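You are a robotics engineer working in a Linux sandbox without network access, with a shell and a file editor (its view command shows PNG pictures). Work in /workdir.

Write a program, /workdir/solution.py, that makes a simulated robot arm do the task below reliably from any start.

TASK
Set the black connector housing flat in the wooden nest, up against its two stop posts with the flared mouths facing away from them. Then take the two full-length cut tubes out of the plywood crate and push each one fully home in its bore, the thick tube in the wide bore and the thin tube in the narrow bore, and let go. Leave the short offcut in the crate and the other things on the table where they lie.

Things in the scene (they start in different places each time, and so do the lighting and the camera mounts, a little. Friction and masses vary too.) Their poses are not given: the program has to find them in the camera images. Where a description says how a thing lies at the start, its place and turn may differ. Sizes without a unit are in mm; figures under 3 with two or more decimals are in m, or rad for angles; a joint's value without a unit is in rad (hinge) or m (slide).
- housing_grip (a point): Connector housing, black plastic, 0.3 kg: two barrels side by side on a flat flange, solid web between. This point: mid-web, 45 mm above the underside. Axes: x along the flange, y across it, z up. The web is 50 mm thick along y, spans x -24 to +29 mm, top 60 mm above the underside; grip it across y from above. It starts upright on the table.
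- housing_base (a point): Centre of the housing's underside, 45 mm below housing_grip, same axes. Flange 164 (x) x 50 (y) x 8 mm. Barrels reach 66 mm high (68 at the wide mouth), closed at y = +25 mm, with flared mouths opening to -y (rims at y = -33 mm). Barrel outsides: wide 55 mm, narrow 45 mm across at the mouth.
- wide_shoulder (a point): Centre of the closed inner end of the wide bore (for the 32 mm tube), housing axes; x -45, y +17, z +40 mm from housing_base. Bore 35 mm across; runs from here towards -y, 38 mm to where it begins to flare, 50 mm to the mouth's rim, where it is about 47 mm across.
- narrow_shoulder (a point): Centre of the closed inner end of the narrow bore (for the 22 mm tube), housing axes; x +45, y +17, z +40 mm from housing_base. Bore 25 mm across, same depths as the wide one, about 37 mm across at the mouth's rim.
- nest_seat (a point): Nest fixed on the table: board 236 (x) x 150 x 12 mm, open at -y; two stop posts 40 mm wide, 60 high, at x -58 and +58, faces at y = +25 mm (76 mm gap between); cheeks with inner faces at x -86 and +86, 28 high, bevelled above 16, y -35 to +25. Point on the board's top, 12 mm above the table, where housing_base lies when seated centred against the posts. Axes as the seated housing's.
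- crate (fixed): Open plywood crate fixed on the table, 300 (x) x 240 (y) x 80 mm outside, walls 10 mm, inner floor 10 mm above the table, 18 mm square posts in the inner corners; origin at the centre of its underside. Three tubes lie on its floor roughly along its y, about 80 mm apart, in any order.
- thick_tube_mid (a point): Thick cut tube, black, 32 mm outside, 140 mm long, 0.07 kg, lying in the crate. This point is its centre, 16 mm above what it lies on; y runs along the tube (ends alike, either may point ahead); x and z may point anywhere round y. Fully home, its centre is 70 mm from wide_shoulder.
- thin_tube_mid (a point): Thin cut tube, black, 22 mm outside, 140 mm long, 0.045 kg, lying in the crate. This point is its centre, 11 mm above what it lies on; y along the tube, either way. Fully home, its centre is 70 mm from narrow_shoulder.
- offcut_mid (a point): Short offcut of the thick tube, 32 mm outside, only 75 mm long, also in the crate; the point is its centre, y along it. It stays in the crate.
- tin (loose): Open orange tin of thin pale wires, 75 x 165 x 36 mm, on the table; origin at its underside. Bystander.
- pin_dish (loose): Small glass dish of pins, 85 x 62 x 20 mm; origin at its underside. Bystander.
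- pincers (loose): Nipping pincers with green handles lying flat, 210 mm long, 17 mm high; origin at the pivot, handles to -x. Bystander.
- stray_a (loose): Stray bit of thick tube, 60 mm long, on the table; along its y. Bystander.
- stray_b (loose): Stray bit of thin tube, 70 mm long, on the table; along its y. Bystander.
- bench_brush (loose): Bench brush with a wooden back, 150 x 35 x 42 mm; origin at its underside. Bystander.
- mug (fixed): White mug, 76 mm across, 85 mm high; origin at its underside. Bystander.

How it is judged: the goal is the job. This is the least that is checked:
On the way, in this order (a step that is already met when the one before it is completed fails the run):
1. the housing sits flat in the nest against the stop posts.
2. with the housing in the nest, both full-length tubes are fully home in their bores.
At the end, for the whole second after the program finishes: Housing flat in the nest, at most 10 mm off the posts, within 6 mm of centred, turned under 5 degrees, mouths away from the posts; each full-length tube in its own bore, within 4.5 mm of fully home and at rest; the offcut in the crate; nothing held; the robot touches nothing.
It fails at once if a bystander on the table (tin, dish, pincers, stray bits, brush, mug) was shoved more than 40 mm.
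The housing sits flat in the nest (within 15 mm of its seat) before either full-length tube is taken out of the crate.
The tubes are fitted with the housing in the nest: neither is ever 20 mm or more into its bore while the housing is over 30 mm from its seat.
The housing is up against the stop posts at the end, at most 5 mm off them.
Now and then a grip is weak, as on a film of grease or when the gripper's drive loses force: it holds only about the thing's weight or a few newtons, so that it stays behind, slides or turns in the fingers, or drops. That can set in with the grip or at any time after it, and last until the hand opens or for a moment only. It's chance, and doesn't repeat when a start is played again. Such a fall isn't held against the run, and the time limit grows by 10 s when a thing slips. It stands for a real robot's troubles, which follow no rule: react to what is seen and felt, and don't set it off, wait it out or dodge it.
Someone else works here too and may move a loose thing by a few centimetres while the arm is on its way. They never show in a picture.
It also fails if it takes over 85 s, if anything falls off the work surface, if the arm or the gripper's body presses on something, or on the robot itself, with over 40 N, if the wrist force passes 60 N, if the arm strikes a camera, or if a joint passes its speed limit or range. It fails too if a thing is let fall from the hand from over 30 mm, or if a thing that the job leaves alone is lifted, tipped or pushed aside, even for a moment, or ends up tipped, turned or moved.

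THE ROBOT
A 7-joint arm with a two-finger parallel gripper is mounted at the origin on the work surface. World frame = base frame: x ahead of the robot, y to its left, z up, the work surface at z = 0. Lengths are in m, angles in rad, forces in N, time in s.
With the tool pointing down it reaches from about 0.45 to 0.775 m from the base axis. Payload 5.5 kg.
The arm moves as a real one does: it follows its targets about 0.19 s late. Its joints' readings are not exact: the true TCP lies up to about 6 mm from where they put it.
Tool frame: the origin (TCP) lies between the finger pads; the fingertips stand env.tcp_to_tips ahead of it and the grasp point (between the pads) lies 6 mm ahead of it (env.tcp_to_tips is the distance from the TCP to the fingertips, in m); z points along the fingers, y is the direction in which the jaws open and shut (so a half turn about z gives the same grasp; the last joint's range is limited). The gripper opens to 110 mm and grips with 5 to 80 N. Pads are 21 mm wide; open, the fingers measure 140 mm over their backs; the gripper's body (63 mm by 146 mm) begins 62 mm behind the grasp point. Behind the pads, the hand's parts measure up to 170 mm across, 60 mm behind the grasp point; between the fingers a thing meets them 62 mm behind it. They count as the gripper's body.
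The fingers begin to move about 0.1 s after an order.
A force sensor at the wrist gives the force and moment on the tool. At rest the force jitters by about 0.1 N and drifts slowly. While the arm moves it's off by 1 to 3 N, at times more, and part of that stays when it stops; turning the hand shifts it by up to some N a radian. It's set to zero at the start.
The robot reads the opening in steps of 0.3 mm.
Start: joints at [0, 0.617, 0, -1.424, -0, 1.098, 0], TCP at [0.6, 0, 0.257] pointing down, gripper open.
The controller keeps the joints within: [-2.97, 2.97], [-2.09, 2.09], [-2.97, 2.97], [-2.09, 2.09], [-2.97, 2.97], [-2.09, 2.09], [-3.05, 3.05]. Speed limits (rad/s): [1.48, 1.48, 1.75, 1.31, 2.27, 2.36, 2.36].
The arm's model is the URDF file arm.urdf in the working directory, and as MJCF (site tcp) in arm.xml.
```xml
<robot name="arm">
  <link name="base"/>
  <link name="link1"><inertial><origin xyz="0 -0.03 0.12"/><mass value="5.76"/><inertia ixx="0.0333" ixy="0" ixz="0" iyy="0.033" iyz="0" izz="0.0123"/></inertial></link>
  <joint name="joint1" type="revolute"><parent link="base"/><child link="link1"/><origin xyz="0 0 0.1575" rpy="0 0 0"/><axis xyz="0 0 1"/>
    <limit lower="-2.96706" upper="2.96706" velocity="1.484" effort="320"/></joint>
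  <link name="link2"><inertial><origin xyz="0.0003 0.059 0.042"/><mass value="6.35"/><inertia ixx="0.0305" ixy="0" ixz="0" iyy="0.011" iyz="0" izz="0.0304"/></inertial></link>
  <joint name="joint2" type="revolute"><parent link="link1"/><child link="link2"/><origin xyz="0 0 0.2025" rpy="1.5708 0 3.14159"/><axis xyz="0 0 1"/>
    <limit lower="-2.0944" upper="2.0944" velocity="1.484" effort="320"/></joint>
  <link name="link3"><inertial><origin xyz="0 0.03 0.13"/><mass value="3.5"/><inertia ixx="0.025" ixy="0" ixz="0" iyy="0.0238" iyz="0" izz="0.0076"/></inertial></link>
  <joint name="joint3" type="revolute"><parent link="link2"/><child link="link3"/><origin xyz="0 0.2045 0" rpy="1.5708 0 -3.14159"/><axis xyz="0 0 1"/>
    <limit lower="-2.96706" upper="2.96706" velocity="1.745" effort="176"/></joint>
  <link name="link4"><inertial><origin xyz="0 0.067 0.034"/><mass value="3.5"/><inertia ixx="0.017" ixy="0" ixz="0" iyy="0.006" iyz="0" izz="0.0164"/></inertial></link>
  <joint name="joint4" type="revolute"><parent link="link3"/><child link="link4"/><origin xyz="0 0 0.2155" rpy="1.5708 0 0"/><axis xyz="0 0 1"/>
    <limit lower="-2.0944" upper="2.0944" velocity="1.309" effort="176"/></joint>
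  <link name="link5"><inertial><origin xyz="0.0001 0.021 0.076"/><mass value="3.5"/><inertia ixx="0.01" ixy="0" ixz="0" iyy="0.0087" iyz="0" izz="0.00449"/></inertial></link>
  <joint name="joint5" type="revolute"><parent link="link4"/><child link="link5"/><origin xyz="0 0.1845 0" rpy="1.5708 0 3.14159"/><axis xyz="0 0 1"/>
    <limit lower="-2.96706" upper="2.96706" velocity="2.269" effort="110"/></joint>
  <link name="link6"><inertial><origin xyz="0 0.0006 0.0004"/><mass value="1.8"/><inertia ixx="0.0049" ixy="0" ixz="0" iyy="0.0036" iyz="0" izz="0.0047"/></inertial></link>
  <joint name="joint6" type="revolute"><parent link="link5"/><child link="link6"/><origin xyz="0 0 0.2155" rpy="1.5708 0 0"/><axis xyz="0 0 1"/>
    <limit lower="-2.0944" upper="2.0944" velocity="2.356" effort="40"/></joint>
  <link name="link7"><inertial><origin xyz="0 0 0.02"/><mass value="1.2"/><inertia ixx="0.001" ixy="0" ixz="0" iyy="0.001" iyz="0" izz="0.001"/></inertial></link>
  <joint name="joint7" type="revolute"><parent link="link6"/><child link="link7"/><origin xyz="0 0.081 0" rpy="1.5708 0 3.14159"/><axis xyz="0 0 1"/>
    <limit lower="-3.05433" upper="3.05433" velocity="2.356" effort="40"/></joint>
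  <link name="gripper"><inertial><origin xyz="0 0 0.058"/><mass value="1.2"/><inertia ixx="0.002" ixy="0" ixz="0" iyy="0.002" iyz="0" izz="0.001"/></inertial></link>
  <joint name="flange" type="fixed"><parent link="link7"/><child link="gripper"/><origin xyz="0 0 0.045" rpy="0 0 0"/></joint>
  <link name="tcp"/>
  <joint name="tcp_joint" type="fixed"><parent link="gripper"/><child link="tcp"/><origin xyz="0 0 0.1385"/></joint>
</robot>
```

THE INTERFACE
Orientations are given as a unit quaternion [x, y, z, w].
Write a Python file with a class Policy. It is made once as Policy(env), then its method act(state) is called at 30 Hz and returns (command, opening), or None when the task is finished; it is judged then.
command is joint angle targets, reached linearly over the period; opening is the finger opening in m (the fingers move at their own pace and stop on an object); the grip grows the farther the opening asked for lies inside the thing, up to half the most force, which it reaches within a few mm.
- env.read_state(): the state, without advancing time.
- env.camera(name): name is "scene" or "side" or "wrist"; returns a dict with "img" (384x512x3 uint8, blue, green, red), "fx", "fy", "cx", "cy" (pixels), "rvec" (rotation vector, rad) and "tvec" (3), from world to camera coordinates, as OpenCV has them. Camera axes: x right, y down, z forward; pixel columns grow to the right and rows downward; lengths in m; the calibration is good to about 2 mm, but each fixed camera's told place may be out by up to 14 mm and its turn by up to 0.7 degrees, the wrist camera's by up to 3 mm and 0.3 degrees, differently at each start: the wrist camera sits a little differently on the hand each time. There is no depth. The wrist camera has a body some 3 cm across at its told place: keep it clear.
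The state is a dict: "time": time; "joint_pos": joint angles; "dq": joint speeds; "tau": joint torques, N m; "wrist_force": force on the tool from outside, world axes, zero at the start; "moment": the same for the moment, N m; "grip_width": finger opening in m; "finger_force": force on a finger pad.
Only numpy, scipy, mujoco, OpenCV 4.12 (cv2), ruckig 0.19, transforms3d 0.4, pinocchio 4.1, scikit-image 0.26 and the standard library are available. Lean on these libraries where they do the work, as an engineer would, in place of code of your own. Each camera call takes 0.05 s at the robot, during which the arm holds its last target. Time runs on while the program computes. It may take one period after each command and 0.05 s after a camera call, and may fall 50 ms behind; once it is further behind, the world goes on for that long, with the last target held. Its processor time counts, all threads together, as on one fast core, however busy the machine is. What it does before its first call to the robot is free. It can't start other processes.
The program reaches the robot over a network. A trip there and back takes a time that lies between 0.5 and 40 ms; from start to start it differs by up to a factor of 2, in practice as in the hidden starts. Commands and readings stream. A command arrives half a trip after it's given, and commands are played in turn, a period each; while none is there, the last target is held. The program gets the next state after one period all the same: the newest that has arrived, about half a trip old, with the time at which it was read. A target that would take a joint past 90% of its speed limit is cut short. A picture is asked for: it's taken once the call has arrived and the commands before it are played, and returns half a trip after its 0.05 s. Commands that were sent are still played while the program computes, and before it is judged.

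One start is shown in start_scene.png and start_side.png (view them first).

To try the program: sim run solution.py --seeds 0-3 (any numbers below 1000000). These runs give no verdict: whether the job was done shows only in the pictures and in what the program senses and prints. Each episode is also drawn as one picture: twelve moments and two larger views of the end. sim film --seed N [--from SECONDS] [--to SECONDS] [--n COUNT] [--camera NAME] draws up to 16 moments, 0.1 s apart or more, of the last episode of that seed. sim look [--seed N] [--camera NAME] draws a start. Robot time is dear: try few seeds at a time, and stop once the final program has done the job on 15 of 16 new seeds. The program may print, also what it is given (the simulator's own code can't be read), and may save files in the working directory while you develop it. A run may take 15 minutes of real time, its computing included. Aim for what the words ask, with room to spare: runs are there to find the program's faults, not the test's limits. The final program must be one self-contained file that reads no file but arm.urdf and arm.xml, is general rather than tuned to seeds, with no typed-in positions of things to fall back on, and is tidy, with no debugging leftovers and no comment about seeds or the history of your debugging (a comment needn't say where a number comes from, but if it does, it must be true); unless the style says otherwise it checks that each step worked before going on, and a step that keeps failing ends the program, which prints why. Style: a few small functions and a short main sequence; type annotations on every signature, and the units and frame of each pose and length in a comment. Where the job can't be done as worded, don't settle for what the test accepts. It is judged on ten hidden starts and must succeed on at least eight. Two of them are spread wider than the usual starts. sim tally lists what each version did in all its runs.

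View /workdir/start_scene.png

View /workdir/start_side.png

```bash
cd /workdir; ls -la; cat arm.xml; sim --help; sim run --help; sim look --help; sim film --help; nproc; python --version
```

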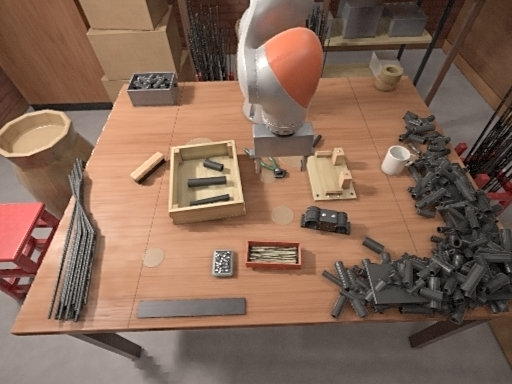

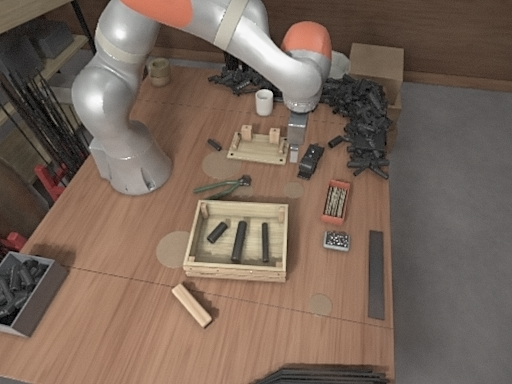

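```text
total 596
drwxr-xr-x  3 agent agent   4096 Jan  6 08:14 .
drwxr-xr-x 23 root  root    4096 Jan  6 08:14 ..
-rw-r--r--  1 agent agent   3287 Jan  1  1970 arm.urdf
-rw-r--r--  1 agent agent   2241 Jan  1  1970 arm.xml
drwxr-xr-x  2 agent agent   4096 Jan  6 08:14 pics
-rw-r--r--  1 agent agent 300535 Jan  1  1970 start_scene.png
-rw-r--r--  1 agent agent 284933 Jan  1  1970 start_side.png
<mujoco model="arm">
  <compiler angle="radian" eulerseq="XYZ"/>
  <worldbody>
    <body name="link1" pos="0 0 0.1575" euler="0 0 0">
      <joint name="joint1" axis="0 0 1" range="-2.96706 2.96706" armature="6.61"/>
      <inertial pos="0 -0.03 0.12" mass="5.76" fullinertia="0.0333 0.033 0.0123 0 0 0"/>
      <body name="link2" pos="0 0 0.2025" euler="1.5708 0 3.14159">
        <joint name="joint2" axis="0 0 1" range="-2.0944 2.0944" armature="6.61"/>
        <inertial pos="0.0003 0.059 0.042" mass="6.35" fullinertia="0.0305 0.011 0.0304 0 0 0"/>
        <body name="link3" pos="0 0.2045 0" euler="1.5708 0 -3.14159">
          <joint name="joint3" axis="0 0 1" range="-2.96706 2.96706" armature="3.13"/>
          <inertial pos="0 0.03 0.13" mass="3.5" fullinertia="0.025 0.0238 0.0076 0 0 0"/>
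          <body name="link4" pos="0 0 0.2155" euler="1.5708 0 0">
            <joint name="joint4" axis="0 0 1" range="-2.0944 2.0944" armature="3.13"/>
            <inertial pos="0 0.067 0.034" mass="3.5" fullinertia="0.017 0.006 0.0164 0 0 0"/>
            <body name="link5" pos="0 0.1845 0" euler="1.5708 0 3.14159">
              <joint name="joint5" axis="0 0 1" range="-2.96706 2.96706" armature="1.76"/>
              <inertial pos="0.0001 0.021 0.076" mass="3.5" fullinertia="0.01 0.0087 0.00449 0 0 0"/>
              <body name="link6" pos="0 0 0.2155" euler="1.5708 0 0">
                <joint name="joint6" axis="0 0 1" range="-2.0944 2.0944" armature="0.514"/>
                <inertial pos="0 0.0006 0.0004" mass="1.8" fullinertia="0.0049 0.0036 0.0047 0 0 0"/>
                <body name="link7" pos="0 0.081 0" euler="1.5708 0 3.14159">
                  <joint name="joint7" axis="0 0 1" range="-3.05433 3.05433" armature="0.504"/>
                  <inertial pos="0 0 0.02" mass="1.2" fullinertia="0.001 0.001 0.001 0 0 0"/>
                  <body name="gripper" pos="0 0 0.045" euler="0 0 0">
                    <inertial pos="0 0 0.058" mass="1.2" diaginertia="0.002 0.002 0.001"/>
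                    <site name="tcp" pos="0 0 0.1385"/>
                  </body>
                </body>
              </body>
            </body>
          </body>
        </body>
      </body>
    </body>
  </worldbody>
</mujoco>usage: sim [-h] {run,look,film,tally} ...

positional arguments:
  {run,look,film,tally}

options:
  -h, --help            show this help message and exit
usage: sim run [-h] [--seeds SEEDS] [--film] program

positional arguments:
  program

options:
  -h, --help     show this help message and exit
  --seeds SEEDS
  --film
usage: sim look [-h] [--seed SEED] [--camera CAMERA]

options:
  -h, --help       show this help message and exit
  --seed SEED
  --camera CAMERA
usage: sim film [-h] [--seed SEED] [--from START] [--to STOP] [--n N]
                [--camera CAMERA]

options:
  -h, --help       show this help message and exit
  --seed SEED
  --from START
  --to STOP
  --n N
  --camera CAMERA
4
Python 3.13.15
```

```bash
cd /workdir; for s in 0 1 2 3 4 5; do sim look --seed $s; done; sim look --seed 0 --camera wrist; ls pics; sim tally
```

```text
picture: /workdir/pics/look_1.png
picture: /workdir/pics/look_2.png
picture: /workdir/pics/look_3.png
picture: /workdir/pics/look_4.png
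picture: /workdir/pics/look_5.png
picture: /workdir/pics/look_6.png
picture: /workdir/pics/look_7.png
look_1.png
look_2.png
look_3.png
look_4.png
look_5.png
look_6.png
look_7.png
no runs yet
```

```bash
cd /workdir; python -c "
import cv2,numpy as np
ims=[cv2.imread(f'pics/look_{i}.png') for i in range(1,8)]
print([i.shape for i in ims])
cv2.imwrite('m.png',np.vstack([np.hstack(ims[:3]),np.hstack(ims[3:6])]))
"
```

View /workdir/m.png

View /workdir/pics/look_7.png

```text
[(384, 512, 3), (384, 512, 3), (384, 512, 3), (384, 512, 3), (384, 512, 3), (384, 512, 3), (384, 512, 3)]
```

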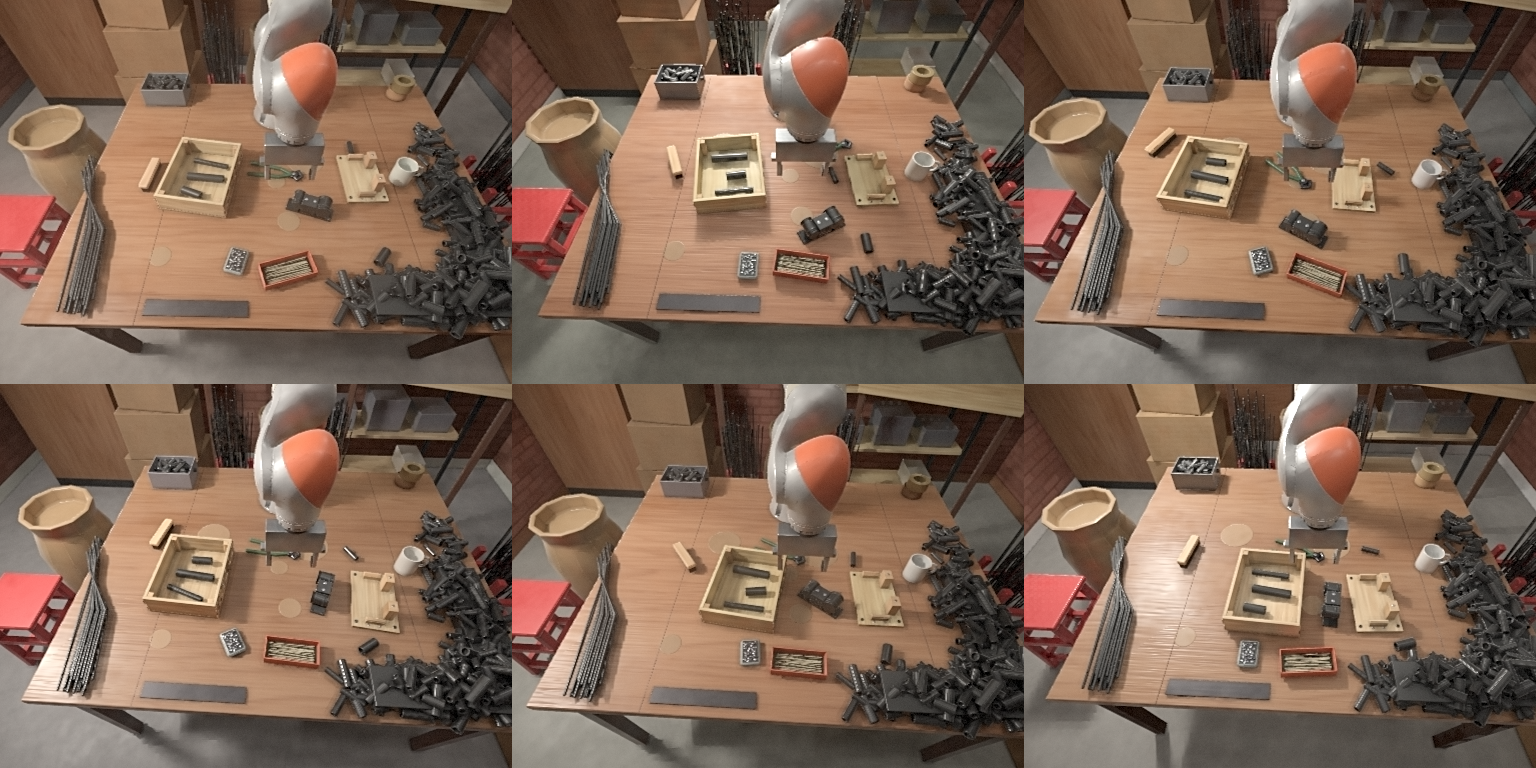

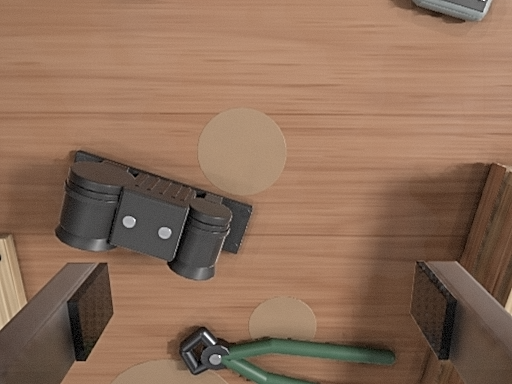

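```bash
cd /workdir; mkdir -p d; cat > cap.py <<'E'
import numpy as np, cv2, mujoco, pickle, time, os
from scipy.spatial.transform import Rotation as Rot
M=mujoco.MjModel.from_xml_path('arm.xml');D=mujoco.MjData(M)
def fk(q):
    D.qpos[:]=q;mujoco.mj_kinematics(M,D);mujoco.mj_comPos(M,D)
    return D.site_xpos[0].copy(),D.site_xmat[0].reshape(3,3).copy()
def ik(p,R,q):
    q=q.copy();J=np.zeros((6,7))
    for i in range(50):
        a,B=fk(q);e=np.r_[p-a,Rot.from_matrix(R@B.T).as_rotvec()]
        mujoco.mj_jacSite(M,D,J[:3],J[3:],0)
        K=J[:,[0,1,3,4,5,6]]
        q[[0,1,3,4,5,6]]+=np.linalg.solve(K.T@K+1e-4*np.eye(6),K.T@e)*.7
    return q
class Policy:
    def __init__(s,env):
        s.env=env;s.g=s.run()
    def act(s,st):
        s.st=st;return next(s.g,None)
    def run(s):
        env=s.env;q=np.array(s.st['joint_pos']);p0,R0=fk(q);out=[]
        print(s.st,p0,R0,env.tcp_to_tips,[a for a in dir(env) if a[0]!='_'])
        def snap(n):
            c=env.camera(n);c['q']=np.array(env.read_state()['joint_pos']);c['name']=n;out.append(c);return c
        for n in ['scene','side','wrist']:
            c=snap(n);R=cv2.Rodrigues(np.array(c['rvec']))[0];C=-R.T@np.ravel(c['tvec'])
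            print(n,c['fx'],c['fy'],c['cx'],c['cy'],C)
        print(R0.T@(C-p0),R0.T@R.T)
        for p in [(.55,.12,.33),(.55,.25,.22),(.55,-.22,.28)]:
            q1=ik(np.array(p),R0,q)
            for t in np.linspace(0,1,40):
                yield q+(q1-q)*(3*t*t-2*t**3),.11
            q=q1
            for i in range(15): yield q,.11
            snap('wrist')
            print(s.st['wrist_force'],s.st['joint_pos']-q)
        snap('scene');snap('side')
        pickle.dump(out,open(f'd/cap_{time.time():.0f}_{os.getpid()}_{np.random.randint(9999)}.pk','wb'))
E
time sim run cap.py --seeds 0-3; ls d pics
```

```text
seed 0: ran (7.3 s)
  peaks (forces smoothed over 0.04 s; joint_speed as a share of its limit): {'wrist_N': 3.12, 'joint_speed': 0.61}
  printed:
    {'time': 0.0, 'joint_pos': array([-8.37752168e-06,  6.17295539e-01,  1.61516590e-05, -1.42439635e+00,
           -1.15032974e-07,  1.09827786e+00,  1.58912022e-05]), 'dq': array([-0.00295783, -0.00145746, -0.00252539, -0.00025332,  0.0013662 ,
            0.00439981,  0.00045925]), 'tau': array([-1.05097489e-02, -6.03241462e+01, -4.20080110e-01,  2.46024625e+01,
           -6.24160861e-01,  2.80033125e-02,  9.69570960e-03]), 'wrist_force': array([0., 0., 0.]), 'moment': array([-0.00383308, -0.00247938, -0.00576556]), 'finger_force': 0.0, 'grip_width': 0.1104} [6.00002415e-01 3.20848747e-06 2.56512419e-01] [[-9.99998687e-01  1.14107864e-05  1.62024621e-03]
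     [ 1.14289985e-05  1.00000000e+00  1.12310410e-05]
     [-1.62024608e-03  1.12495441e-05 -9.99998687e-01]] 0.019 ['Unreachable', 'camera', 'read_state', 'tcp_to_tips']
    scene 285.6018045235825 285.6018045235825 259.15793383595684 192.3385450311565 [ 1.13123756 -0.08520198  0.86523064]
    side 338.0962541485486 338.0962541485486 264.1369396227734 199.89449959164642 [ 0.64354148 -0.79141545  0.95957005]
    wrist 419.68094999252276 419.68094999252276 261.78775771324234 196.01267704481992 [ 0.67448945 -0.00111891  0.37590859]
    [-0.0746804  -0.00111992 -0.11927534] [[ 2.04287804e-04  9.56157075e-01  2.92854242e-01]
     [-9.99999962e-01  1.41540651e-04  2.35450580e-04]
     [ 1.83676958e-04 -2.92854279e-01  9.56157067e-01]]
    [ 0.08457485  0.15636993 -0.13124058] [-9.77351117e-05  5.39505067e-05 -5.30256661e-06  1.54542167e-05
      3.74780591e-06 -5.91787735e-05 -8.15545638e-05]
    [-0.06161909  0.04108795 -0.35517519] [-8.79374216e-05 -7.18780930e-05  1.33264387e-05 -5.85895136e-06
     -7.32056514e-06  7.38140904e-05 -9.31811526e-05]
    [ 0.14489988  0.16892362 -0.03513868] [ 3.02089962e-04  4.27186918e-05 -3.29556568e-05 -1.52674483e-05
     -8.79323083e-06 -4.17996454e-05  3.25316249e-04]
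seed 1: ran (7.29 s)
  peaks (forces smoothed over 0.04 s; joint_speed as a share of its limit): {'wrist_N': 3.12, 'joint_speed': 0.61}
  printed:
    {'time': 0.0, 'joint_pos': array([ 1.83160984e-06,  6.17304896e-01,  1.91411801e-06, -1.42440652e+00,
            2.76892122e-06,  1.09830486e+00, -4.28789186e-06]), 'dq': array([-0.00252855, -0.00036726,  0.00307529,  0.00228623,  0.00173469,
            0.00217156,  0.00130027]), 'tau': array([-9.09386481e-03, -6.03136106e+01, -4.15015301e-01,  2.46150039e+01,
           -6.14775952e-01,  3.20496911e-02,  9.53075165e-03]), 'wrist_force': array([0., 0., 0.]), 'moment': array([ 0.00568952, -0.01301735,  0.00385132]), 'finger_force': 0.0, 'grip_width': 0.1104} [5.99989772e-01 2.19435092e-06 2.56503167e-01] [[-9.99998762e-01 -6.05904873e-06  1.57372425e-03]
     [-6.05031332e-06  1.00000000e+00  5.55554482e-06]
     [-1.57372428e-03  5.54601642e-06 -9.99998762e-01]] 0.019 ['Unreachable', 'camera', 'read_state', 'tcp_to_tips']
    scene 285.6018045235825 285.6018045235825 259.15793383595684 192.3385450311565 [ 1.11884932 -0.06211713  0.858007  ]
    side 338.0962541485486 338.0962541485486 264.1369396227734 199.89449959164642 [ 0.66024285 -0.79481223  0.95635396]
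    wrist 419.68094999252276 419.68094999252276 261.78775771324234 196.01267704481992 [ 0.67448921 -0.00112119  0.3759083 ]
    [-0.07468725 -0.00112317 -0.11928775] [[ 2.21758047e-04  9.56170695e-01  2.92809755e-01]
     [-9.99999957e-01  1.56591361e-04  2.45995791e-04]
     [ 1.89362489e-04 -2.92809797e-01  9.56170689e-01]]
    [0.00298819 0.13909823 0.08577773] [-9.35262531e-05  4.74816909e-05  1.13092614e-05  2.54931364e-05
      4.36290338e-06 -3.73545015e-05 -9.83579301e-05]
    [-0.05364172  0.41729199 -0.08846138] [-8.12327733e-05 -7.37854027e-05 -2.02198021e-05 -1.75308137e-05
      1.04130426e-07  6.34491714e-05 -8.67184421e-05]
    [-0.15247868 -0.00585529 -0.01017315] [ 3.06863247e-04  4.36483549e-05 -2.77511583e-05 -3.36426664e-07
      6.34676937e-06 -5.05610465e-05  3.38711952e-04]
seed 2: ran (7.32 s)
  peaks (forces smoothed over 0.04 s; joint_speed as a share of its limit): {'wrist_N': 3.12, 'joint_speed': 0.61}
  printed:
    {'time': 0.0, 'joint_pos': array([ 1.55730826e-05,  6.17305245e-01,  8.48021831e-06, -1.42439731e+00,
           -8.33836891e-06,  1.09831305e+00,  2.51588336e-06]), 'dq': array([ 0.00180768,  0.00080399,  0.00166501, -0.00239344,  0.00137231,
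            0.0006737 ,  0.00039284]), 'tau': array([-1.06998137e-02, -6.03232811e+01, -4.30761472e-01,  2.46023476e+01,
           -6.21274543e-01,  2.87183434e-02, -1.70012330e-03]), 'wrist_force': array([0., 0., 0.]), 'moment': array([ 0.00143289,  0.00747546, -0.00407141]), 'finger_force': 0.0, 'grip_width': 0.1104} [5.99991677e-01 1.14289521e-05 2.56506241e-01] [[-9.99998760e-01 -2.33904242e-05  1.57439444e-03]
     [-2.33912468e-05  1.00000000e+00 -5.04079517e-07]
     [-1.57439443e-03 -5.40905941e-07 -9.99998761e-01]] 0.019 ['Unreachable', 'camera', 'read_state', 'tcp_to_tips']
    scene 285.6018045235825 285.6018045235825 259.15793383595684 192.3385450311565 [ 1.10119508 -0.05251811  0.85182491]
    side 338.0962541485486 338.0962541485486 264.1369396227734 199.89449959164642 [ 0.64745522 -0.77897379  0.96589129]
    wrist 419.68094999252276 419.68094999252276 261.78775771324234 196.01267704481992 [ 0.67449051 -0.00112555  0.37590863]
    [-0.0746867  -0.00113879 -0.11928495] [[ 2.39146296e-04  9.56170489e-01  2.92810416e-01]
     [-9.99999952e-01  1.71429882e-04  2.56924229e-04]
     [ 1.95466911e-04 -2.92810463e-01  9.56170484e-01]]
    [ 0.17892217 -0.02303817 -0.1901835 ] [-8.85711821e-05  5.29050195e-05  6.14467076e-06  8.65570760e-06
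      1.38194801e-06 -5.08401050e-05 -8.81482970e-05]
    [0.03128177 0.009771   0.28969387] [-8.51681959e-05 -8.54376362e-05 -3.30080483e-06 -1.96875194e-05
      1.33404141e-05  7.90724185e-05 -8.58925181e-05]
    [ 0.08741738 -0.15937434  0.25002336] [ 3.27610592e-04  4.28916246e-05 -7.06793351e-06 -8.83309247e-07
      6.97788872e-06 -5.55809673e-05  3.64216721e-04]
seed 3: ran (7.33 s)
  peaks (forces smoothed over 0.04 s; joint_speed as a share of its limit): {'wrist_N': 3.12, 'joint_speed': 0.61}; upsets: ['housing was moved 25 mm at 0.8 s']
  printed:
    {'time': 0.0, 'joint_pos': array([ 5.67144371e-06,  6.17303408e-01, -1.71660145e-06, -1.42439847e+00,
            1.65093291e-05,  1.09829948e+00,  5.73511299e-06]), 'dq': array([ 2.75357643e-04,  1.38335702e-03, -6.73528583e-04, -1.70994800e-03,
           -4.99118280e-05, -1.84285402e-03,  1.00223769e-05]), 'tau': array([-3.51259827e-06, -6.03187820e+01, -4.25260992e-01,  2.45927260e+01,
           -6.21548447e-01,  3.48334248e-02,  1.17295602e-02]), 'wrist_force': array([0., 0., 0.]), 'moment': array([-0.00378662, -0.00526409, -0.0080497 ]), 'finger_force': 0.0, 'grip_width': 0.1104} [5.99994939e-01 5.74048180e-06 2.56506934e-01] [[-9.99998738e-01  9.31873344e-06  1.58864092e-03]
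     [ 9.34367138e-06  1.00000000e+00  1.56902363e-05]
     [-1.58864077e-03  1.57050602e-05 -9.99998738e-01]] 0.019 ['Unreachable', 'camera', 'read_state', 'tcp_to_tips']
    scene 285.6018045235825 285.6018045235825 259.15793383595684 192.3385450311565 [ 1.12080538 -0.05092147  0.85308531]
    side 338.0962541485486 338.0962541485486 264.1369396227734 199.89449959164642 [ 0.66077995 -0.77323897  0.95613969]
    wrist 419.68094999252276 419.68094999252276 261.78775771324234 196.01267704481992 [ 0.67448921 -0.00112095  0.37590824]
    [-0.07468387 -0.00112412 -0.11928283] [[ 2.06414157e-04  9.56166322e-01  2.92824046e-01]
     [-9.99999963e-01  1.44871837e-04  2.31854516e-04]
     [ 1.79269522e-04 -2.92824083e-01  9.56166316e-01]]
    [-0.06767031 -0.25746631 -0.23918173] [-9.11644265e-05  7.49393749e-05  4.80497477e-06  1.71125614e-05
      4.90247619e-06 -4.21592434e-05 -1.06196343e-04]
    [-0.0020952   0.1155121  -0.10522491] [-8.87416312e-05 -8.29737442e-05 -9.87556655e-07 -1.22598735e-05
     -1.86677826e-06  7.64355984e-05 -8.08770197e-05]
    [ 0.21218072  0.05640446 -0.16196146] [ 3.35283736e-04  2.99682418e-05 -6.99993440e-06  5.76928487e-06
     -1.10473819e-05 -3.30216337e-05  3.70517164e-04]
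seed 0 drawn, picture: /workdir/pics/film_4_0.png
seed 1 drawn, picture: /workdir/pics/film_4_1.png
seed 2 drawn, picture: /workdir/pics/film_4_2.png
seed 3 drawn, picture: /workdir/pics/film_4_3.png
4 run
d:
cap_1799223474_1267_1650.pk
cap_1799223474_1271_1741.pk
cap_1799223474_1272_7002.pk
cap_1799223474_1273_3217.pk

pics:
film_4_0.png
film_4_1.png
film_4_2.png
film_4_3.png
look_1.png
look_2.png
look_3.png
look_4.png
look_5.png
look_6.png
look_7.png

real	0m10.371s
user	0m0.023s
sys	0m0.008s
```

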